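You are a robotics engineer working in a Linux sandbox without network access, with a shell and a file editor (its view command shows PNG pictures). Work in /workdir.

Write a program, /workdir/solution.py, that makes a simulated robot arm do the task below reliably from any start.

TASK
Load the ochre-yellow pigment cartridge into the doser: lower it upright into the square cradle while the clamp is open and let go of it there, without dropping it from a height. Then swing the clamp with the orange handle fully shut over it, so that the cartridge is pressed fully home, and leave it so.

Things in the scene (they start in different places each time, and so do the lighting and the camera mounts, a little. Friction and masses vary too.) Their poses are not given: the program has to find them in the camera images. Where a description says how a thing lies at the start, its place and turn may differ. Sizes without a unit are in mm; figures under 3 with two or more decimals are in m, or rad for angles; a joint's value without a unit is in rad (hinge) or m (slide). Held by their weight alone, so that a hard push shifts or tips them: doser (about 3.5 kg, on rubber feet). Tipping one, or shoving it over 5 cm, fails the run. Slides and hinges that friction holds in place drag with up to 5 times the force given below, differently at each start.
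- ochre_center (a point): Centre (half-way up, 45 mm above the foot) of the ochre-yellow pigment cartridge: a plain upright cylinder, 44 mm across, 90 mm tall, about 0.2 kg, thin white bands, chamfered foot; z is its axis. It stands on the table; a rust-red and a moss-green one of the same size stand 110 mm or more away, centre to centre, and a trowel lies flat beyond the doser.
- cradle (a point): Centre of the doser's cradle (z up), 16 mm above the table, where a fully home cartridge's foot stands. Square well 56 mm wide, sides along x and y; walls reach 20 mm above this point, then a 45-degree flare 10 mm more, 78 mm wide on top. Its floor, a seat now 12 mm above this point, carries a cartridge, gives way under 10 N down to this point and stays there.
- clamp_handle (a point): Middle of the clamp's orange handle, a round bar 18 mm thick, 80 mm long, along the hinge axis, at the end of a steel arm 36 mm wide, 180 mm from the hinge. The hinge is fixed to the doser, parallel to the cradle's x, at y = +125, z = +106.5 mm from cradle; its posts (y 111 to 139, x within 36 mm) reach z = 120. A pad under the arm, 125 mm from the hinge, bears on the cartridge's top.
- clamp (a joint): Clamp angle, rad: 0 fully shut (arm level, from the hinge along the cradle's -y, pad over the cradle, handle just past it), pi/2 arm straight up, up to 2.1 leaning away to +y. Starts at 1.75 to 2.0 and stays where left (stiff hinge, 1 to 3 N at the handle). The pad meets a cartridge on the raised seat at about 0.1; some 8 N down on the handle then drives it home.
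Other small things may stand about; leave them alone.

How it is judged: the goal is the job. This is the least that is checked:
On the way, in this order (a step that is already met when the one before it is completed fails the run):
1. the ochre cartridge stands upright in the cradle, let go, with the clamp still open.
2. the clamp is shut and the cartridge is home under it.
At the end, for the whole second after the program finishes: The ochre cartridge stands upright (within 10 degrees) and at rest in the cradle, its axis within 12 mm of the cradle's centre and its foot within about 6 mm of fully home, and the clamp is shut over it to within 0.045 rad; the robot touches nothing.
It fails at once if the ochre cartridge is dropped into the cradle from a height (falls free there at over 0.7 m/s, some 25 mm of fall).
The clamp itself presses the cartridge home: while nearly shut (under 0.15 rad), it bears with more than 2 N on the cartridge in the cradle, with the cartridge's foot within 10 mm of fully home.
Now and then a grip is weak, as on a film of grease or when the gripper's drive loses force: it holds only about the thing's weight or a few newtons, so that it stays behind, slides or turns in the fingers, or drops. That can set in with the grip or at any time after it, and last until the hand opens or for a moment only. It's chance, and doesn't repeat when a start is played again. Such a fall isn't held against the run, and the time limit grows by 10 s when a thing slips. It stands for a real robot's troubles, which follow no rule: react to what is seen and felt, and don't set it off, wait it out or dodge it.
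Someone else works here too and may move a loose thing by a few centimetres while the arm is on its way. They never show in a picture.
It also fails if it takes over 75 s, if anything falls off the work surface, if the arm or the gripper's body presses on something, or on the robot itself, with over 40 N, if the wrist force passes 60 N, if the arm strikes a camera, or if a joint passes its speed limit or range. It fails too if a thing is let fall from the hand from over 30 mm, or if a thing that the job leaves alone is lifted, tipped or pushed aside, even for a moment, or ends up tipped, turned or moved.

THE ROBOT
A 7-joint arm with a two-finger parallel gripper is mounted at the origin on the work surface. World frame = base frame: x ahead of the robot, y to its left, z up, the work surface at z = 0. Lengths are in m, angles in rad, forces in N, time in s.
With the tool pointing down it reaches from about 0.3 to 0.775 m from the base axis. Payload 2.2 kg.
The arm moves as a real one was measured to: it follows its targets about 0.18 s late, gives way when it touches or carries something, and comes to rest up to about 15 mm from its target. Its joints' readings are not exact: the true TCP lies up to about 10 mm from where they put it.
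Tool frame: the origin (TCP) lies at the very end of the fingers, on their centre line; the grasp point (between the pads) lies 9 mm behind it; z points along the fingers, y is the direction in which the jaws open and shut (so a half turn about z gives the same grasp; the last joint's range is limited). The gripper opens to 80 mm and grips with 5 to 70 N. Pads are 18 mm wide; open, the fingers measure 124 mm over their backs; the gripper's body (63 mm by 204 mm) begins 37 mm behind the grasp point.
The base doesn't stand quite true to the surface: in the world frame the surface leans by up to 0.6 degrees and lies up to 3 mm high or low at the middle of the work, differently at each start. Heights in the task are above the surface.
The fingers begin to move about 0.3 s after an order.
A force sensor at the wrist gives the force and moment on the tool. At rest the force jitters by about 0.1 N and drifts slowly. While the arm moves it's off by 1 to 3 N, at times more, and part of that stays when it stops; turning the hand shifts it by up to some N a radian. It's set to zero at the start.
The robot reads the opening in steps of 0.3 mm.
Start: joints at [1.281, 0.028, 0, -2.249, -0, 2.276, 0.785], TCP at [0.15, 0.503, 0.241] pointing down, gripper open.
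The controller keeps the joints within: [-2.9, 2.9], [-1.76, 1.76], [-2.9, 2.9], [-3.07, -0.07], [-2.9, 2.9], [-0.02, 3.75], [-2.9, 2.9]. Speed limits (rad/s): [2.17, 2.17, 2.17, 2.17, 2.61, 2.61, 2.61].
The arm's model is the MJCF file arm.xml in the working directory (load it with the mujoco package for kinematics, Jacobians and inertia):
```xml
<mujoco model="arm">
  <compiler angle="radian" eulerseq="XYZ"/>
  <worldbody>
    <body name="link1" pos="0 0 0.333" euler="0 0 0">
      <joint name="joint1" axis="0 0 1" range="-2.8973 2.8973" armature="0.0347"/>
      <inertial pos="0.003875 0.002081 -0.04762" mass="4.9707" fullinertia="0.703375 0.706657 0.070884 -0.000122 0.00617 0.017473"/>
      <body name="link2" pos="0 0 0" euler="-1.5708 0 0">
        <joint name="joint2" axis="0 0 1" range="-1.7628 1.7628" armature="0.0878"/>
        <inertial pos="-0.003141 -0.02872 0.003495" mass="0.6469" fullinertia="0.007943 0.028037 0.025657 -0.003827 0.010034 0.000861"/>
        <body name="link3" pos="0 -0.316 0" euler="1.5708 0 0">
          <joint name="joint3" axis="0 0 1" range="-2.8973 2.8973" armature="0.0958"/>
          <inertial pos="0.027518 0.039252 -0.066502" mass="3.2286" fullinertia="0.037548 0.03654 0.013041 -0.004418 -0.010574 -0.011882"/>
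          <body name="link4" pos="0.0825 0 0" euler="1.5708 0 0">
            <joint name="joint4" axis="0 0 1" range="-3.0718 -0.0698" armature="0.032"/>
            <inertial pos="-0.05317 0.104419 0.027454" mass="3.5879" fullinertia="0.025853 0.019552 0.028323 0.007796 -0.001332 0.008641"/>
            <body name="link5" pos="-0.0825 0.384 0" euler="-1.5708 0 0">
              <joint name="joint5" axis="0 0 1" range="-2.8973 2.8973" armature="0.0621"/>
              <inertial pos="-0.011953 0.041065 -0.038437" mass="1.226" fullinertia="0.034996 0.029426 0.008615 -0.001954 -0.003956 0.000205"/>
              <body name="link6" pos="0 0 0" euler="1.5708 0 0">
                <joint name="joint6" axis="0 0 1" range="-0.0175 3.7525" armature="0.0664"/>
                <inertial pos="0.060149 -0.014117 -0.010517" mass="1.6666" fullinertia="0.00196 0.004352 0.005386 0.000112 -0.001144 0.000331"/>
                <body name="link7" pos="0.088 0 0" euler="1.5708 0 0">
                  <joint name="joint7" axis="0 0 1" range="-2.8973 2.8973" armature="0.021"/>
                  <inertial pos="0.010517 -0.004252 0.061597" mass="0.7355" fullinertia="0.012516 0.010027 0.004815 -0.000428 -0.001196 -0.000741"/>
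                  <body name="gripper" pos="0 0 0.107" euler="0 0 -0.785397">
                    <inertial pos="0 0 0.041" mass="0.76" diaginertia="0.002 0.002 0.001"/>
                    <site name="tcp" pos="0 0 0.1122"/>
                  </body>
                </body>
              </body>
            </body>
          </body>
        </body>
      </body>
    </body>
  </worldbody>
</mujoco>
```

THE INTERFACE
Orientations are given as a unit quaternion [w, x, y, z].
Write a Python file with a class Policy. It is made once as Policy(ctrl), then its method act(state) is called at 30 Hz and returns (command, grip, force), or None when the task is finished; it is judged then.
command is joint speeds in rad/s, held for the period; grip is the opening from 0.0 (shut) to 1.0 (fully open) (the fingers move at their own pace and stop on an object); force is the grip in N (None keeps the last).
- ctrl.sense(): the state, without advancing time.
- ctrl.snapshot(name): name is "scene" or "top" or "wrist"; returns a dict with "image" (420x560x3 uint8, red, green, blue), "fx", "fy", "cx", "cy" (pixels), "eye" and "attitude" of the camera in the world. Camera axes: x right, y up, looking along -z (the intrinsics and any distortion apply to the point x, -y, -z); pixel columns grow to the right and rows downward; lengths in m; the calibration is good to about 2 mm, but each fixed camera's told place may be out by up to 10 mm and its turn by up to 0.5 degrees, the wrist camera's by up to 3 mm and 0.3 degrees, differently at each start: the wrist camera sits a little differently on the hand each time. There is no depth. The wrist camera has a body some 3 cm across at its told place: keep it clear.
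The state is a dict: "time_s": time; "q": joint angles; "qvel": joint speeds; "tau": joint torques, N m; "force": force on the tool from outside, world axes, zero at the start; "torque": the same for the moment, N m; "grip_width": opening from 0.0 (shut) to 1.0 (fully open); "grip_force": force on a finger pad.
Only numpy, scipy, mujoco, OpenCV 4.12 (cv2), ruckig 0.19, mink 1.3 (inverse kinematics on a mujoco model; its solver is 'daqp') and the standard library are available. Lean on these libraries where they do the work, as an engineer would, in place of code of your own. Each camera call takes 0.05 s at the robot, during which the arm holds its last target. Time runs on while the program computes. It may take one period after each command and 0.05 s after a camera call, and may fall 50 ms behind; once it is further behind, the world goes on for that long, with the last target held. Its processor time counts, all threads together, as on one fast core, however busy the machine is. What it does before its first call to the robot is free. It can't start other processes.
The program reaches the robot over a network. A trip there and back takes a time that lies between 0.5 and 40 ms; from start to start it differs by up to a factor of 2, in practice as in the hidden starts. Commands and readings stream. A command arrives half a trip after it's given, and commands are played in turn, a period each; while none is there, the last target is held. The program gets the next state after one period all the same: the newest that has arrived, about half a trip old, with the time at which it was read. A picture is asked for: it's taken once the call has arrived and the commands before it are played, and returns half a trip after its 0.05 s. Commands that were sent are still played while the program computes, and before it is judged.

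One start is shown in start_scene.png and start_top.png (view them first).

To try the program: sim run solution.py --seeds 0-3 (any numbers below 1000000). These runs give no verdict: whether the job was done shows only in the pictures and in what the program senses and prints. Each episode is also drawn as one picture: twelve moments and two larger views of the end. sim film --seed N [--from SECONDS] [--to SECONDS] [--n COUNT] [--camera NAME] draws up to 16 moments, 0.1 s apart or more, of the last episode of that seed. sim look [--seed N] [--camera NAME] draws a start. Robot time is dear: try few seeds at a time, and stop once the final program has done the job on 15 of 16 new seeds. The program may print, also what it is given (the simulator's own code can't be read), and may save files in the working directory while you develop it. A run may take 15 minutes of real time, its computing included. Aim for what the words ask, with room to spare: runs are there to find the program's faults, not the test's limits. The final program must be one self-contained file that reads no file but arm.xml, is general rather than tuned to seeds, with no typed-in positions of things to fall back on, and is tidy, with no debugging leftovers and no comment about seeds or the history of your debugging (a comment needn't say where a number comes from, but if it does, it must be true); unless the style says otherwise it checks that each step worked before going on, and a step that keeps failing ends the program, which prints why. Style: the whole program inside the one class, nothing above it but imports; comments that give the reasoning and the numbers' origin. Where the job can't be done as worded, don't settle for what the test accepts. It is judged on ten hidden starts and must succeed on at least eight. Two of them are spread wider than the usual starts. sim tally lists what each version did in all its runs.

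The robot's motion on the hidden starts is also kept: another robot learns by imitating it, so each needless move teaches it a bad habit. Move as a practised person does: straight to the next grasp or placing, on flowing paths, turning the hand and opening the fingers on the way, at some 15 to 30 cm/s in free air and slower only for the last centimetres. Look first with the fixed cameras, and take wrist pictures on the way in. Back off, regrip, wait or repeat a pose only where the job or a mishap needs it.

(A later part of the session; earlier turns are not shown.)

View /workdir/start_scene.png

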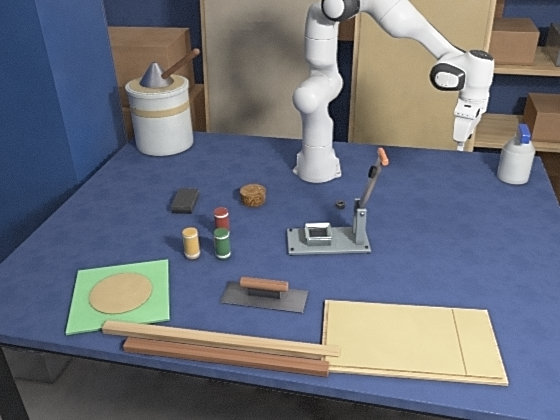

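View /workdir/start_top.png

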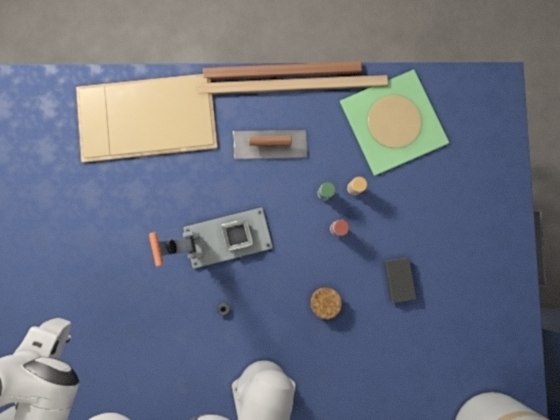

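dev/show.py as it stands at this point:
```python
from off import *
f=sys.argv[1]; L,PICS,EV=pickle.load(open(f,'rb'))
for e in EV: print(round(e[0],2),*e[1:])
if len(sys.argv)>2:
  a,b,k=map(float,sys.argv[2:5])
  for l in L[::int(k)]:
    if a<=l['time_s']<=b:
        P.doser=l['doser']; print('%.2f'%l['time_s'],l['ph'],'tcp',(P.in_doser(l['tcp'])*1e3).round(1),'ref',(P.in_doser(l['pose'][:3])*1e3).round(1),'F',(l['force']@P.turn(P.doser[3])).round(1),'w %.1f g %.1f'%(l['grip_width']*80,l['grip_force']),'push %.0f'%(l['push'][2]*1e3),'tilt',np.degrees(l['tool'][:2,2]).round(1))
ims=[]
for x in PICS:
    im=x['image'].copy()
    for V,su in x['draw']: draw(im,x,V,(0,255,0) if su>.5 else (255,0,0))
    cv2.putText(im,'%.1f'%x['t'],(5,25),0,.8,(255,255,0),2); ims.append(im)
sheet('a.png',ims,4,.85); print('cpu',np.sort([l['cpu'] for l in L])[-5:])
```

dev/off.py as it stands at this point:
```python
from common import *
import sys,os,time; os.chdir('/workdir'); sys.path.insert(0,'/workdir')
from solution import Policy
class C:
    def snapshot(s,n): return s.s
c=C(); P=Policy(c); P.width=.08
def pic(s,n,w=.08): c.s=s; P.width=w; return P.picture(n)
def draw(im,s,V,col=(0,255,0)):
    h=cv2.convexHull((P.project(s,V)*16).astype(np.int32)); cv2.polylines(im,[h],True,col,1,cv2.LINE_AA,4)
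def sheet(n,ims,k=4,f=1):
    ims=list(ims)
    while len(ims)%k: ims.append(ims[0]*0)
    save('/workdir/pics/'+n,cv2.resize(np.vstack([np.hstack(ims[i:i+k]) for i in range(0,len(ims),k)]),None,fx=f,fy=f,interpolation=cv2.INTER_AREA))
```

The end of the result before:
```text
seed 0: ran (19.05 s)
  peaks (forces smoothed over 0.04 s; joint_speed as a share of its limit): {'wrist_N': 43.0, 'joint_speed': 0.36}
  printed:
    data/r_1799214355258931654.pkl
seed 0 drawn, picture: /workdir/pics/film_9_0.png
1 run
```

```bash
cd /workdir/dev; python show.py data/r_1799214355258931654.pkl 3.5 20 3
```

View /workdir/pics/a.png

View /workdir/pics/film_9_0.png

```text
0.0 fit_doser [ 0.062   0.6115  0.0159 -1.2029] 0.17
0.0 fit_doser [ 0.4266  0.0633  0.0161 -0.2947] 0.89
0.0 fit_handle [ 1.7948  0.0013 -0.0005 -0.0004] 0.88
0.0 fit_cartridge [ 0.6454 -0.1559  0.0451 -0.0001 -0.001 ] 0.84
0.0 fit_cartridge [ 0.2403 -0.1703  0.045  -0.0002  0.0003] 0.43
2.02 fit_doser [ 0.437   0.0474  0.0197 -0.2656] 0.89
3.35 fit_cartridge [ 0.6468 -0.1731  0.053  -0.0003  0.0012] 0.99
3.88 fit_cartridge [ 0.6428 -0.1708  0.0525 -0.0015  0.0037] 0.99
4.23 fit_cartridge [ 0.6419 -0.1688  0.0529  0.0002  0.0045] 0.84
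6.47 fit_cartridge [ 0.6347 -0.1549  0.1134  0.0206 -0.0724] 0.86
6.47 held [-0.0018 -0.0004  0.0188 -0.0634  0.0405 -0.9971] None
7.33 fit_doser [ 0.4249  0.0455  0.0138 -0.2592] 0.91
7.33 fit_cartridge [ 0.5013 -0.0037  0.174   0.0569  0.0839] 0.59
7.33 held [-0.0017  0.0004  0.0162  0.0302  0.0792 -0.9963] None
7.55 fit_doser [ 0.4271  0.0485  0.0152 -0.2556] 0.76
7.55 fit_cartridge [ 0.4606  0.0294  0.1496 -0.0225 -0.0035] 0.58
7.55 held [-0.0049 -0.0009  0.0319  0.0207  0.0586 -0.998 ] None
7.74 fit_doser [ 0.4272  0.0485  0.016  -0.2527] 0.78
7.74 fit_cartridge [ 0.4369  0.0492  0.1408 -0.0248 -0.0178] 0.79
7.74 held [-0.     -0.0003  0.0194 -0.0031  0.0395 -0.9991] None
10.18 fit_doser [ 0.4279  0.0501  0.0159 -0.2532] 0.89
10.18 fit_cartridge [ 0.4294  0.0477  0.0796 -0.005   0.0008] 0.79
11.03 fit_handle [1.771  0.004  0.0004 0.0068] 0.83
17.69 fit_doser [ 0.4191  0.0269  0.0155 -0.2582] 0.85
17.69 fit_handle [0.27 0.   0.   0.  ] 0.0
3.58 pick tcp [ 204.9 -111.1  218.9] ref [ 232.8 -129.1  183.1] F [ 0.4 -0.4 -0.3] w 79.9 g 0.0 push 0 tilt [ 0.5 -0.2]
3.67 pick tcp [ 215.9 -119.1  203.7] ref [ 243.6 -143.   161. ] F [-0.7 -0.   0.1] w 79.9 g 0.0 push 0 tilt [ 0.5 -0.3]
3.77 pick tcp [ 227.4 -130.2  187.5] ref [ 249.9 -149.7  140.4] F [0.4 0.1 1. ] w 79.9 g 0.0 push 0 tilt [ 0.5 -0.3]
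3.88 pick tcp [ 238.1 -143.6  168.1] ref [ 253.7 -152.6  122.5] F [1.  0.4 0.9] w 79.9 g 0.0 push 0 tilt [ 0.5 -0.4]
4.03 pick tcp [ 249.2 -158.2  134.6] ref [ 253.8 -153.6  105.8] F [-0.3 -0.7 -0.4] w 79.9 g 0.0 push 0 tilt [ 0.2 -0.3]
4.13 pick tcp [ 252.2 -160.2  118.2] ref [ 253.2 -154.5   95.6] F [ 1.3 -2.1  0. ] w 79.9 g 0.0 push 0 tilt [ 0.  -0.3]
4.23 pick tcp [ 250.8 -159.   102. ] ref [ 253.9 -155.1   87.9] F [-0.1 -0.6 -0.1] w 79.9 g 0.0 push 0 tilt [-0.5 -0.1]
4.40 pick tcp [ 251.2 -157.5   84.4] ref [ 253.3 -154.2   82. ] F [-0.6  0.2 -0.8] w 79.9 g 0.0 push 0 tilt [-0.5 -0.1]
4.50 pick tcp [ 251.2 -157.1   80.6] ref [ 253.7 -154.2   75.1] F [ 0.1 -0.1 -0.1] w 79.9 g 0.0 push 0 tilt [-0.5 -0. ]
4.60 pick tcp [ 250.9 -155.7   77.3] ref [ 254.  -154.4   68.1] F [0.1 0.4 0. ] w 79.9 g 0.0 push 0 tilt [-0.5  0. ]
4.70 pick tcp [ 252.  -154.9   74.1] ref [ 254.3 -154.6   61.1] F [-0.1 -0.2  0.3] w 79.9 g 0.0 push 0 tilt [-0.2 -0. ]
4.80 pick tcp [ 253.1 -154.9   70. ] ref [ 254.4 -154.8   54.1] F [-0.2 -0.1 -0. ] w 79.9 g 0.0 push 0 tilt [ 0.  -0.1]
4.90 pick tcp [ 253.8 -154.9   64.5] ref [ 254.5 -154.8   48.3] F [ 0.3 -0.   0.5] w 79.9 g 0.0 push 0 tilt [ 0.1 -0.1]
5.00 pick tcp [ 254.1 -154.9   57.7] ref [ 254.5 -154.8   47.3] F [ 0.5 -0.1  0.2] w 79.9 g 0.0 push 0 tilt [ 0.2 -0.1]
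5.10 pick/hold tcp [ 253.7 -154.9   50.6] ref [ 254.5 -154.8   47.3] F [-0.5 -0.  -0.9] w 79.9 g 0.0 push 0 tilt [ 0.  -0.1]
5.20 pick/hold tcp [ 252.3 -154.9   46. ] ref [ 254.5 -154.8   47.3] F [-0.  -0.4 -0.9] w 79.9 g 0.0 push 0 tilt [-0.3  0. ]
5.30 pick/hold tcp [ 252.6 -154.9   45.7] ref [ 254.5 -154.8   47.3] F [ 0.1 -0.  -0.5] w 79.9 g 0.0 push 0 tilt [-0.3  0. ]
5.40 pick/hold tcp [ 254.8 -154.9   47.7] ref [ 254.5 -154.8   47.3] F [-0.4  0.3 -0.4] w 77.1 g 0.0 push 0 tilt [-0.1 -0. ]
5.50 pick/hold tcp [ 256.8 -154.9   49.4] ref [ 254.5 -154.8   47.3] F [-0.  -0.2  0.2] w 68.4 g 0.0 push 0 tilt [ 0.2 -0.1]
5.60 pick/hold tcp [ 257.1 -154.9   49.6] ref [ 254.5 -154.8   47.3] F [-0.2 -0.1 -0.3] w 58.7 g 0.0 push 0 tilt [ 0.2 -0.1]
5.70 pick/hold tcp [ 257.1 -154.9   49.6] ref [ 254.5 -154.8   47.3] F [-1.4  0.2  1.1] w 48.8 g 0.6 push 0 tilt [ 0.2 -0.1]
5.80 place tcp [ 257.  -154.9   49.6] ref [ 254.5 -154.8   47.7] F [0.7 0.  0.5] w 43.2 g 39.5 push 0 tilt [ 0.2 -0.1]
5.90 place tcp [ 257.  -154.9   49.6] ref [ 254.4 -154.8   53. ] F [ 0.6 -0.   0.5] w 43.2 g 39.5 push 0 tilt [ 0.2 -0.1]
6.00 place tcp [ 257.  -154.9   49.6] ref [ 253.7 -154.3   66.3] F [1.  0.1 0.4] w 43.2 g 39.5 push 0 tilt [ 0.2 -0.1]
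6.10 place tcp [ 255.9 -154.9   50.2] ref [ 250.6 -152.4   87.3] F [ 0.   0.4 -2.7] w 43.2 g 39.6 push 0 tilt [-0.1 -0. ]
6.20 place tcp [ 254.  -154.7   55.1] ref [ 242.6 -147.6  112.1] F [-0.4 -0.3 -3.6] w 43.2 g 39.6 push 0 tilt [-0.7  0.1]
6.30 place tcp [ 253.3 -152.8   69.6] ref [ 229.2 -139.4  133.9] F [-0.1 -1.7 -3.5] w 43.2 g 39.6 push 0 tilt [-0.9  0.2]
6.40 place tcp [ 250.2 -147.7   92.8] ref [ 211.1 -128.4  150.6] F [ 0.7 -0.6 -3.4] w 43.2 g 39.6 push 0 tilt [-0.9  0.3]
6.56 place tcp [ 234.9 -132.5  133.3] ref [ 190.6 -115.9  162.2] F [-0.8 -2.2 -1.3] w 43.2 g 39.6 push 0 tilt [-0.5  0.2]
6.66 place tcp [ 221.7 -121.1  152.3] ref [ 170.  -103.1  171.9] F [ 1.7  0.6 -0.8] w 43.2 g 39.6 push 0 tilt [0.1 0.1]
6.76 place tcp [ 205.7 -110.9  163.4] ref [147.2 -89.2 176.2] F [ 0.5 -0.6 -1.1] w 43.2 g 39.6 push 0 tilt [0.1 0.1]
6.86 place tcp [186.8 -99.7 170.3] ref [124.1 -75.2 176.9] F [ 1.2 -0.7 -0.7] w 43.2 g 39.6 push 0 tilt [-0.2  0.1]
6.96 place tcp [165.6 -86.2 174.3] ref [101.  -61.2 176.4] F [ 0.  -0.6 -1.1] w 43.2 g 39.6 push 0 tilt [-0.3  0.1]
7.06 place tcp [142.4 -71.2 175.5] ref [ 78.  -47.1 175. ] F [-0.1 -0.3 -1.2] w 43.2 g 39.6 push 0 tilt [-0.3  0.1]
7.16 place tcp [118.  -56.  174.6] ref [ 55.1 -33.2 172.4] F [ 0.1  1.7 -0.3] w 43.2 g 39.6 push 0 tilt [-0.4  0.1]
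7.26 place tcp [ 93.4 -41.3 172.6] ref [ 32.7 -19.6 167.6] F [-0.4  1.  -2.4] w 43.2 g 39.6 push 0 tilt [-0.5  0.1]
7.42 place tcp [ 66.3 -14.8 173.3] ref [ 25.4  -3.5 165.6] F [-1.6  0.8 -1.5] w 43.2 g 39.6 push 0 tilt [-0.5  0. ]
7.52 place tcp [ 46.5  -4.5 169.5] ref [  9.    4.1 147.5] F [-0.7  0.8 -2. ] w 43.2 g 39.6 push 0 tilt [-0.5  0. ]
7.67 place tcp [ 20.3   1.6 155.2] ref [  2.3   0.3 126.4] F [-1.7  0.4 -1.9] w 43.2 g 39.6 push 0 tilt [-0.5  0. ]
7.84 place tcp [  0.2   2.3 131.3] ref [  1.4   3.6 116.6] F [-0.6  0.5 -2.2] w 43.2 g 39.6 push 0 tilt [-0.7  0. ]
7.94 place tcp [ -5.3   0.6 119.4] ref [  1.9   4.9 109.9] F [-1.8 -0.4 -2.9] w 43.2 g 39.6 push 0 tilt [-0.9  0. ]
8.04 place tcp [ -3.8   1.8 113.7] ref [  1.6   1.4 105.7] F [ 0.1  0.4 -2.3] w 43.2 g 39.6 push 0 tilt [-0.5  0.1]
8.14 place tcp [ -3.1   2.  109. ] ref [  2.   -0.1 105.4] F [-0.4 -0.1 -2.1] w 43.2 g 39.6 push 0 tilt [-0.3  0.1]
8.24 place tcp [ -3.4   0.8 104.9] ref [  2.   -0.2 102.5] F [-0.1  0.1 -2.6] w 43.2 g 39.6 push 0 tilt [-0.5  0.1]
8.34 place tcp [ -2.8  -0.3 104.4] ref [ 2.  -0.2 98.5] F [-0.4 -0.4 -1.7] w 43.2 g 39.6 push 0 tilt [-0.5  0.1]
8.44 place tcp [ -0.6  -0.1 105. ] ref [ 2.  -0.2 94.5] F [-0.3 -0.3 -1.8] w 43.2 g 39.6 push 0 tilt [0.  0.1]
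8.54 place tcp [  1.    0.5 103.9] ref [ 2.  -0.2 90.5] F [ 0.1  0.1 -1.9] w 43.2 g 39.6 push 0 tilt [0.4 0.2]
8.64 place tcp [  1.7   0.7 100.6] ref [ 2.  -0.2 86.5] F [ 0.  -0.6 -2. ] w 43.2 g 39.6 push 0 tilt [0.6 0.2]
8.74 place tcp [ 1.9  0.8 95.7] ref [ 2.  -0.2 82.5] F [ 0.4  0.2 -1.8] w 43.2 g 39.6 push 0 tilt [0.5 0.2]
8.84 place tcp [ 1.9  0.8 90.2] ref [ 2.  -0.2 78.5] F [-0.3  0.1 -2.4] w 43.2 g 39.6 push 0 tilt [0.4 0.2]
8.94 place tcp [ 1.9  0.8 84.6] ref [ 2.  -0.2 74.5] F [-0.4 -0.4 -2.3] w 43.2 g 39.6 push 0 tilt [0.3 0.2]
9.04 place/hold tcp [ 2.2  0.9 80.1] ref [ 1.9  0.8 81.1] F [-2.8 -0.5  6.9] w 43.2 g 39.6 push 0 tilt [0.2 0.1]
9.14 place/hold tcp [ 3.4  1.4 80. ] ref [ 1.9  0.8 81.1] F [-0.5 -0.2  0.7] w 43.2 g 39.6 push 0 tilt [0.4 0.2]
9.24 place/hold tcp [ 3.3  1.4 80. ] ref [ 1.9  0.8 81.1] F [ 0.2 -0.2  0.3] w 43.2 g 39.5 push 0 tilt [0.4 0.2]
9.34 place/hold tcp [ 3.2  1.3 80.1] ref [ 1.9  0.8 81.1] F [ 0.5 -0.1  0.4] w 43.9 g 2.3 push 0 tilt [0.2 0.1]
9.44 place/hold tcp [ 2.3  1.  79.7] ref [ 1.9  0.8 81.1] F [-0.4  0.2  0.3] w 51.6 g 0.0 push 0 tilt [-0.   0.1]
9.54 shut tcp [ 2.   0.8 79.6] ref [ 1.9  0.8 81.5] F [ 0.1 -0.1 -0.2] w 61.3 g 0.0 push 0 tilt [-0.1  0.1]
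9.64 shut tcp [ 2.   0.9 79.6] ref [ 1.9  0.8 86.8] F [ 0.2 -0.   0.1] w 67.2 g 0.0 push 0 tilt [-0.1  0.1]
9.74 shut tcp [ 2.1  0.9 79.9] ref [  1.9   1.1 100.2] F [-0.1 -0.1 -0.3] w 67.9 g 0.0 push 0 tilt [-0.2  0.1]
9.84 shut tcp [ 1.9  0.8 82.5] ref [  1.8   2.  121.4] F [-0.4  0.1 -0.7] w 67.9 g 0.0 push 0 tilt [-0.5  0.1]
9.94 shut tcp [ 3.6  1.5 92.3] ref [  1.7   4.2 147.9] F [-0.9  0.4 -2.1] w 67.9 g 0.0 push 0 tilt [-0.7  0.1]
10.04 shut tcp [  7.9   3.3 111.8] ref [  1.6   7.4 174.7] F [-0.1  0.8 -1.7] w 67.9 g 0.0 push 0 tilt [-0.6  0.1]
10.14 shut tcp [ 11.5   5.9 139.1] ref [  1.4  11.6 201.3] F [ 0.4  0.9 -1.7] w 67.9 g 0.0 push 0 tilt [-0.4  0.1]
10.30 shut tcp [ 12.    9.3 187.6] ref [  0.8  15.  227.9] F [ 0.5 -0.2  1.9] w 67.9 g 0.0 push 0 tilt [-0.1  0.1]
10.40 shut tcp [ 10.1  11.8 211.5] ref [  0.6  21.4 254.1] F [-0.8  0.1  0.8] w 67.9 g 0.0 push 0 tilt [0.4 0.2]
10.50 shut tcp [  7.5  14.9 232.1] ref [  0.3  32.  278.9] F [ 0.1 -0.8  0.6] w 67.9 g 0.0 push 0 tilt [0.3 0.2]
10.60 shut tcp [  5.8  20.4 254.7] ref [  0.   48.4 300.2] F [ 0.5 -1.  -0.3] w 65.4 g 0.0 push 0 tilt [0.2 0.2]
10.70 shut tcp [  4.4  29.9 279.1] ref [ -0.2  70.5 315.5] F [ 1.4 -1.2  1.8] w 56.4 g 0.0 push 0 tilt [0.3 0.2]
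10.80 shut tcp [  2.   44.3 300.5] ref [ -0.3  96.1 324.1] F [-0.9 -2.5  1.4] w 46.7 g 0.0 push 0 tilt [0.2 0.2]
10.90 shut tcp [ -1.3  63.7 316.2] ref [ -0.3 122.9 327. ] F [ 0.9 -1.1  0.6] w 36.8 g 0.0 push 0 tilt [0.1 0.2]
11.00 shut tcp [ -4.5  87.1 327. ] ref [ -0.3 149.8 326.5] F [-0.1 -0.6  0.5] w 26.8 g 0.0 push 0 tilt [0.3 0.2]
11.16 shut tcp [ -6.4 128.1 332.4] ref [ -0.3 176.3 323.9] F [-1.4  1.8  0.4] w 11.0 g 0.0 push 0 tilt [0.6 0.4]
11.26 shut tcp [ -5.9 148.7 329.8] ref [ -0.3 197.2 318.7] F [-0.5 -0.8  0.3] w 2.3 g 0.0 push 0 tilt [0.4 0.3]
11.36 shut tcp [ -4.2 168.7 327.1] ref [ -0.3 209.5 311.9] F [-0.1 -0.8  0.3] w 0.5 g 0.0 push 0 tilt [0.3 0.3]
11.46 shut tcp [ -2.2 189.3 323.3] ref [ -0.4 215.6 302.4] F [ 0.5  0.2 -0.2] w 0.5 g 0.0 push 0 tilt [0.4 0.4]
11.56 shut tcp [ -1.2 205.6 316.3] ref [ -0.4 215.6 288.1] F [-0.3  0.8  1.3] w 0.5 g 0.0 push 0 tilt [0.4 0.4]
11.66 shut tcp [ -1.7 213.6 303.4] ref [ -0.4 210.  274.4] F [-0.5  0.3  1. ] w 0.5 g 0.0 push 0 tilt [-0.1  0.2]
11.76 shut tcp [  0.3 215.2 287.5] ref [ -0.3 196.1 270.8] F [0.3 0.2 0.2] w 0.5 g 0.0 push 0 tilt [-0.6 -0.1]
11.86 shut tcp [  3.5 211.7 273.8] ref [ -0.3 181.2 272.4] F [-0.6  0.4 -0.8] w 0.5 g 0.0 push 0 tilt [-0.7 -0.1]
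11.96 shut tcp [  6.9 201.9 267.4] ref [ -0.3 166.3 274.4] F [ 0.8  0.7 -1.2] w 0.5 g 0.0 push 0 tilt [-0.7 -0.1]
12.06 shut tcp [  9.6 187.5 267.3] ref [ -0.3 151.4 275.9] F [ 0.   0.9 -1. ] w 0.5 g 0.0 push 0 tilt [-0.9 -0.2]
12.16 shut tcp [  9.8 173.7 270.5] ref [ -0.3 136.4 276.2] F [ 0.4  5.4 -4.1] w 0.5 g 2.4 push 0 tilt [-0.8 -0.1]
12.26 shut tcp [  8.9 161.2 272.7] ref [ -0.3 121.4 275.7] F [ 0.5  6.5 -3.7] w 0.5 g 2.5 push 0 tilt [-0.6 -0. ]
12.36 shut tcp [  8.7 147.4 273.9] ref [ -0.3 106.5 274.2] F [-0.   6.6 -3.8] w 0.5 g 2.6 push 0 tilt [-0.4  0. ]
12.46 shut tcp [  8.1 132.7 274.1] ref [ -0.3  91.7 271.6] F [-1.3  6.3 -2.9] w 0.5 g 2.7 push 0 tilt [-0.3  0.1]
12.56 shut tcp [  7.6 117.6 273. ] ref [ -0.3  77.2 267.8] F [-0.9  7.2 -3.4] w 0.5 g 2.9 push 0 tilt [-0.3  0.1]
12.66 shut tcp [  7.  102.9 270.9] ref [ -0.3  63.1 262.7] F [-0.8  6.8 -3.6] w 0.5 g 2.9 push 0 tilt [-0.2  0.2]
12.76 shut tcp [  6.4  88.8 267.3] ref [ -0.3  49.5 256.4] F [-1.4  7.4 -3.2] w 0.5 g 2.9 push 0 tilt [-0.1  0.2]
12.86 shut tcp [  5.8  74.9 262.4] ref [ -0.3  36.4 249.1] F [-1.5  7.5 -3.1] w 0.5 g 2.8 push 0 tilt [-0.   0.2]
12.96 shut tcp [  5.4  61.2 256.8] ref [ -0.3  23.8 241. ] F [-1.   7.7 -1.6] w 0.5 g 2.8 push 0 tilt [-0.   0.2]
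13.06 shut tcp [  5.2  47.6 250.6] ref [ -0.3  11.7 232.1] F [-1.2  7.9 -1.1] w 0.5 g 2.7 push 0 tilt [0.1 0.2]
13.16 shut tcp [  5.   34.3 243.3] ref [ -0.3   0.3 222.3] F [-0.4  7.8  0. ] w 0.5 g 2.6 push 0 tilt [0.1 0.2]
13.26 shut tcp [  4.4  21.2 233.7] ref [ -0.2 -10.1 211.5] F [-0.1  8.1 -0. ] w 0.5 g 2.6 push 0 tilt [-0.   0.2]
13.36 shut tcp [  3.4   8.2 223.6] ref [ -0.2 -19.7 200. ] F [1.5 7.2 0.3] w 0.5 g 2.5 push 0 tilt [-0.   0.2]
13.46 shut tcp [  2.3  -4.2 213.9] ref [ -0.2 -28.6 188. ] F [1.2 9.  0.5] w 0.5 g 3.7 push 0 tilt [0.1 0.2]
13.56 shut tcp [  1.6 -12.1 203.1] ref [ -0.2 -36.9 175.5] F [ 2.1 10.7 -0.7] w 0.5 g 4.2 push 0 tilt [0.4 0.2]
13.66 shut tcp [  1.3 -18.6 191.5] ref [ -0.2 -43.9 162.4] F [ 2.1 12.4 -0.9] w 0.5 g 4.9 push 0 tilt [0.7 0.2]
13.76 shut tcp [  1.  -24.4 179.3] ref [ -0.2 -48.1 151.8] F [ 2.1 13.6 -0.2] w 0.5 g 5.3 push 0 tilt [0.8 0.2]
13.86 shut tcp [  0.7 -29.5 167.1] ref [ -0.2 -49.8 145.7] F [ 1.3 15.2 -0.3] w 0.5 g 5.9 push 0 tilt [0.8 0.1]
13.96 shut tcp [  0.5 -32.5 156.5] ref [ -0.2 -50.9 140.3] F [ 0.5 12.9  1.9] w 0.5 g 5.1 push 0 tilt [0.8 0.1]
14.06 shut tcp [  0.4 -35.  148.9] ref [ -0.2 -51.6 136.1] F [ 0.7 15.3  1.5] w 0.5 g 5.4 push 0 tilt [0.7 0.1]
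14.16 shut tcp [  0.4 -36.4 144. ] ref [ -0.2 -52.3 131.1] F [ 0.3 15.2  2. ] w 0.5 g 4.8 push 0 tilt [0.6 0.1]
14.26 shut tcp [  0.3 -38.1 140.6] ref [ -0.2 -52.9 126.1] F [0.6 9.9 2.9] w 0.5 g 3.2 push 0 tilt [0.5 0.1]
14.36 shut tcp [ -0.  -44.5 137. ] ref [ -0.2 -53.3 121.2] F [-1.3  7.6  7.6] w 0.5 g 4.2 push 0 tilt [0.3 0.1]
14.46 shut tcp [  0.4 -49.6 134.9] ref [ -0.2 -53.7 116.6] F [-1.   7.5  8.1] w 0.5 g 4.0 push 0 tilt [0.4 0.1]
14.56 shut tcp [  0.6 -51.5 132.6] ref [ -0.2 -53.8 115.6] F [-1.2  8.3  8.5] w 0.5 g 4.0 push 0 tilt [0.6 0.1]
14.66 shut tcp [  0.7 -51.7 129.4] ref [ -0.2 -53.8 115.6] F [-1.9  6.7  8.4] w 0.5 g 4.2 push -3 tilt [0.7 0.1]
14.76 shut tcp [  0.7 -51.8 126.6] ref [ -0.2 -53.8 115.6] F [-1.9  6.6  8.8] w 0.5 g 4.2 push -6 tilt [0.7 0.1]
14.86 shut tcp [  0.7 -51.9 124.2] ref [ -0.2 -53.8 115.6] F [-2.2  6.4  8.5] w 0.5 g 4.3 push -9 tilt [0.6 0.1]
14.96 shut tcp [  0.7 -52.  121.9] ref [ -0.2 -53.8 115.6] F [-2.5  6.6 10.3] w 0.5 g 5.0 push -12 tilt [0.5 0.1]
15.06 shut tcp [  0.8 -52.  121. ] ref [ -0.2 -53.8 115.6] F [-5.2  6.6 16.4] w 0.5 g 8.1 push -15 tilt [0.6 0.1]
15.16 shut tcp [  0.8 -52.  121. ] ref [ -0.2 -53.8 115.6] F [-5.2  6.4 16.2] w 0.5 g 8.0 push -18 tilt [0.6 0.1]
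15.26 shut tcp [  0.8 -52.  120.9] ref [ -0.2 -53.8 115.6] F [-5.8  6.4 18.2] w 0.5 g 9.0 push -21 tilt [0.6 0.1]
15.36 shut tcp [  0.8 -52.  120.9] ref [ -0.2 -53.8 115.6] F [-6.6  6.4 20.3] w 0.5 g 10.1 push -24 tilt [0.6 0.1]
15.46 shut tcp [  0.9 -52.1 120.8] ref [ -0.2 -53.8 115.6] F [-7.8  6.7 22.9] w 0.5 g 11.3 push -27 tilt [0.6 0.1]
15.56 shut tcp [  0.9 -52.1 120.7] ref [ -0.2 -53.8 115.6] F [-8.9  6.5 25.1] w 0.5 g 12.4 push -30 tilt [0.6 0. ]
15.66 shut tcp [  0.9 -52.1 120.6] ref [ -0.2 -53.8 115.6] F [-9.6  6.6 27.2] w 0.5 g 13.6 push -33 tilt [0.6 0. ]
15.76 shut tcp [  0.9 -52.1 120.5] ref [ -0.2 -53.8 115.6] F [-10.4   6.7  29.7] w 0.5 g 14.7 push -36 tilt [0.6 0. ]
15.86 shut tcp [  1.  -52.1 120.4] ref [ -0.2 -53.8 115.6] F [-11.5   6.6  31.8] w 0.5 g 15.8 push -39 tilt [0.6 0. ]
15.96 shut tcp [  1.  -52.1 120.4] ref [ -0.2 -53.8 115.6] F [-12.5   6.6  34.1] w 0.5 g 17.0 push -42 tilt [0.7 0. ]
16.06 shut tcp [  1.  -52.1 120.3] ref [ -0.2 -53.8 115.6] F [-13.2   6.6  36.4] w 0.5 g 18.1 push -45 tilt [ 0.7 -0. ]
16.16 shut tcp [  1.  -52.1 120.2] ref [ -0.2 -53.8 115.6] F [-14.3   6.7  38.6] w 0.5 g 19.2 push -33 tilt [ 0.7 -0. ]
16.26 shut tcp [  1.1 -52.1 120.1] ref [ -0.2 -53.8 115.6] F [-14.9   6.8  40. ] w 0.5 g 19.9 push -11 tilt [ 0.7 -0. ]
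16.36 shut tcp [  0.6 -52.2 120.8] ref [ -0.2 -53.8 115.6] F [-1.7  9.5 15.3] w 0.5 g 7.4 push -4 tilt [ 0.5 -0. ]
16.46 shut tcp [  0.3 -53.3 121.3] ref [ -0.2 -53.8 115.6] F [1.3 5.7 5.9] w 0.5 g 2.7 push -1 tilt [-0.1 -0. ]
16.56 shut tcp [ -0.9 -58.2 120.9] ref [ -0.2 -53.8 115.6] F [1.2 2.4 3.4] w 0.5 g 1.4 push -0 tilt [-1. -0.]
16.66 shut tcp [ -3.  -64.2 119.5] ref [ -0.2 -53.8 115.6] F [-0.3 -0.1  0.2] w 0.5 g 0.0 push 0 tilt [-1.8 -0. ]
16.76 shut tcp [ -4.4 -68.2 118.1] ref [ -0.2 -53.8 118.7] F [-0.2 -0.4 -0.1] w 0.5 g 0.0 push 0 tilt [-2.1 -0. ]
16.86 shut tcp [ -5.  -68.6 117.7] ref [ -0.2 -53.8 129.4] F [ 0.3 -0.2  0.4] w 0.5 g 0.0 push 0 tilt [-2.1 -0. ]
16.96 shut tcp [ -4.8 -68.5 117.9] ref [ -0.2 -53.8 147.3] F [-0.2 -0.2 -0.6] w 0.5 g 0.0 push 0 tilt [-2.1 -0. ]
17.06 shut tcp [ -3.7 -68.2 122. ] ref [ -0.2 -53.8 166.5] F [ 0.  -0.6 -0.9] w 0.5 g 0.0 push 0 tilt [-2.  -0.1]
17.16 shut tcp [ -1.3 -67.6 134.4] ref [ -0.2 -53.8 179.8] F [-0.6  0.8 -0.3] w 0.5 g 0.0 push 0 tilt [-2.  -0.1]
17.26 shut tcp [  1.2 -67.1 153.5] ref [ -0.2 -53.8 185.2] F [ 0.1 -0.2  0.1] w 0.5 g 0.0 push 0 tilt [-1.9 -0.1]
17.36 shut tcp [  2.3 -66.9 172.3] ref [ -0.2 -53.8 185.6] F [ 0.1 -0.4  0.8] w 0.5 g 0.0 push 0 tilt [-1.5 -0.1]
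17.46 shut/hold tcp [  2.  -66.9 184.1] ref [ -0.2 -53.8 185.6] F [-0.3  0.1  0.8] w 0.5 g 0.0 push 0 tilt [-0.9 -0.2]
17.56 shut/hold tcp [  2.  -66.3 187.2] ref [ -0.2 -53.8 185.6] F [-0.3  0.1  0.3] w 0.5 g 0.0 push 0 tilt [-0.5 -0.2]
17.66 shut/hold tcp [  0.1 -65.8 185.6] ref [ -0.2 -53.8 185.6] F [-0.5  0.3  0.1] w 0.5 g 0.0 push 0 tilt [-0.7 -0.2]
cpu [0.0229 0.0233 0.0249 0.0284 0.0557]
```

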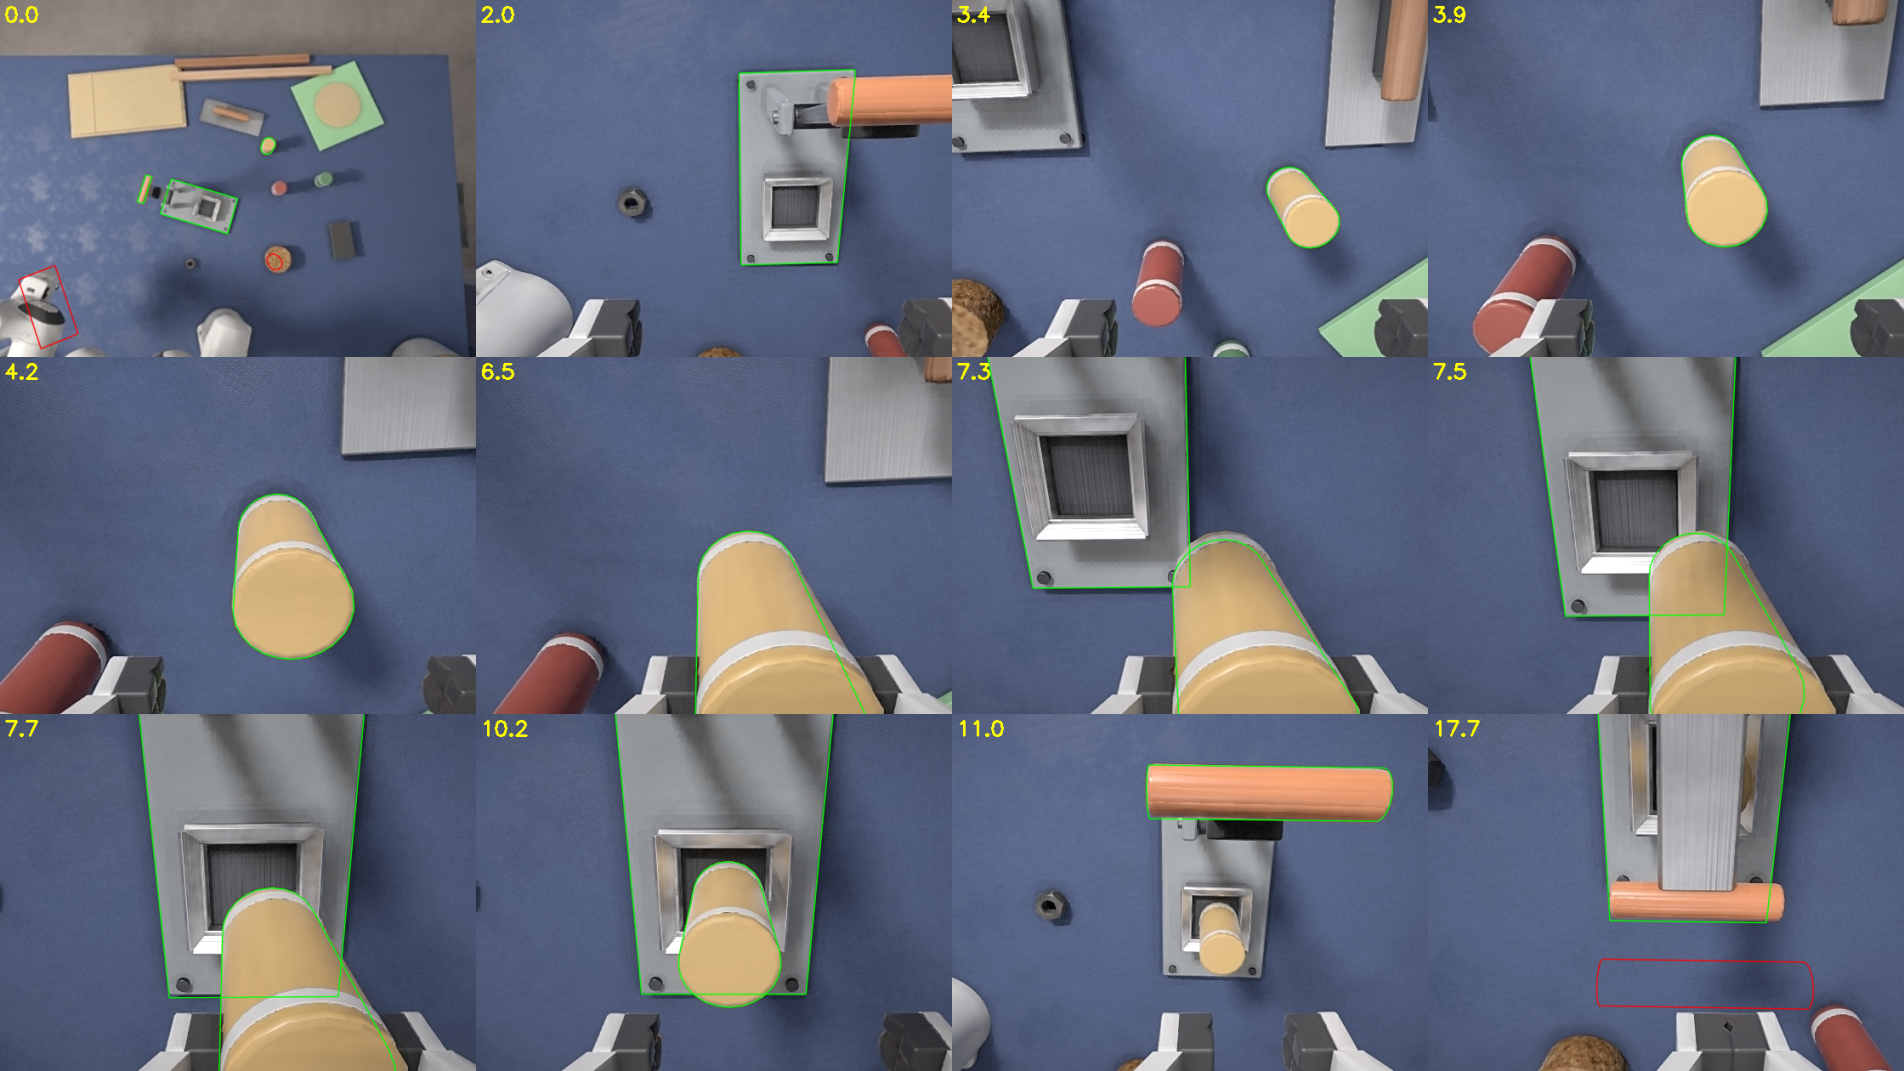

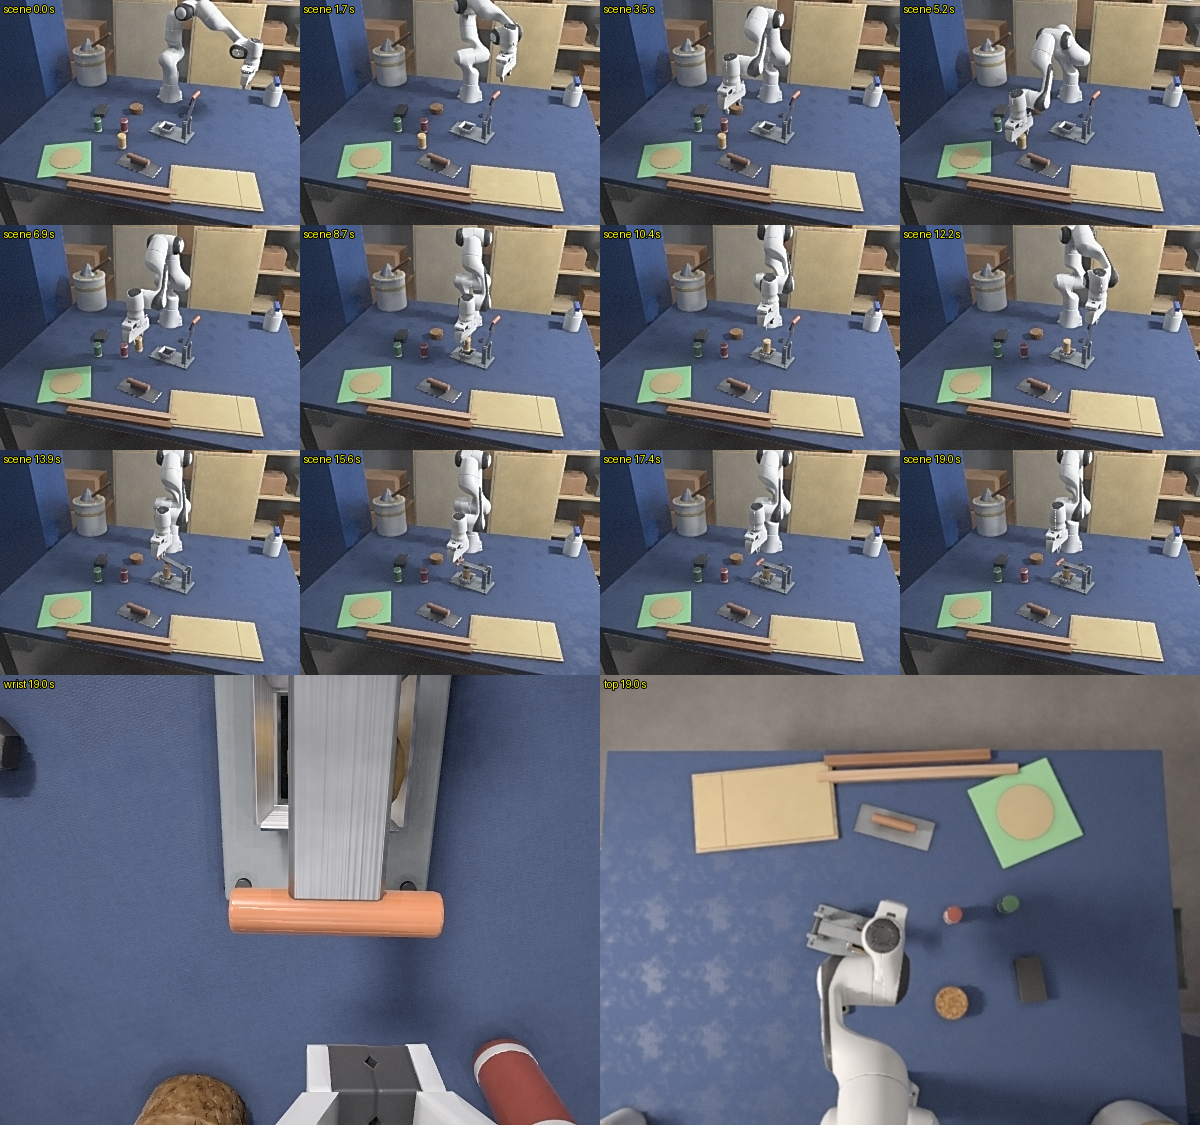

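```bash
cd /workdir/dev; cat > t3.py <<'E'
from off import *
L,PICS,EV=pickle.load(open('data/r_1799214355258931654.pkl','rb'))
for i in (2,3,4):
    x=PICS[i]; s=pic(x,'wrist'); c_=P.find_standing(s,.05); dv=s['eye']-c_; dv[2]=0; dv/=np.linalg.norm(dv)
    z=np.arange(-.048,.047,.0005); pts=c_+dv*.022+z[:,None]*P.UP; h=P.sample(s['hsv'],P.project(s,pts)[None])[0]
    w=(h[:,1]<55); print(c_,z[1:][w[1:]!=w[:-1]])
save('pics/b.png',np.hstack([cv2.resize(PICS[4]['image'][140:420,230:460],None,fx=3,fy=3,interpolation=cv2.INTER_CUBIC),cv2.resize(PICS[6]['image'][140:420,230:460],None,fx=3,fy=3,interpolation=cv2.INTER_CUBIC)]))
P.PLATE=np.array([[x, y, z] for x in (-0.065, 0.065) for y in (-0.095, 0.155) for z in (-0.014, -0.006)])
ims=[]
log,pics,info=pickle.load(open(sorted(glob.glob('data/p1*'))[0],'rb'))
for x in (pics[12],pics[13],PICS[9]):
    s=pic(x,'wrist'); P.doser,su=P.fit_doser(s,np.array([.426,.05,.022,-.25]),.03); im=s['image'].copy(); print(P.doser,su)
    sq=lambda h,z:P.on_doser([[x,y,z] for x in(-h,h) for y in (-h,h)])
    draw(im,s,sq(.028,.02));draw(im,s,sq(.039,.03),(255,0,0));draw(im,s,P.on_doser(P.PLATE)); ims.append(im[60:,190:490])
sheet('b0.png',ims,3,2)
E
python t3.py
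```

View /workdir/pics/b.png

View /workdir/pics/b0.png

```text
[ 0.6467 -0.1729  0.0533] [-0.044  -0.026   0.0305  0.0375]
[ 0.6428 -0.1708  0.0525] [-0.0435 -0.0265  0.03    0.037 ]
[ 0.6419 -0.1688  0.0529] [-0.041  -0.0275  0.03    0.036 ]
[ 0.4274  0.0509  0.0223 -0.2546] 1.0
[ 0.4281  0.054   0.0224 -0.2506] 0.9791666666666666
[ 0.4279  0.0503  0.0219 -0.2533] 0.8865979381443299
```

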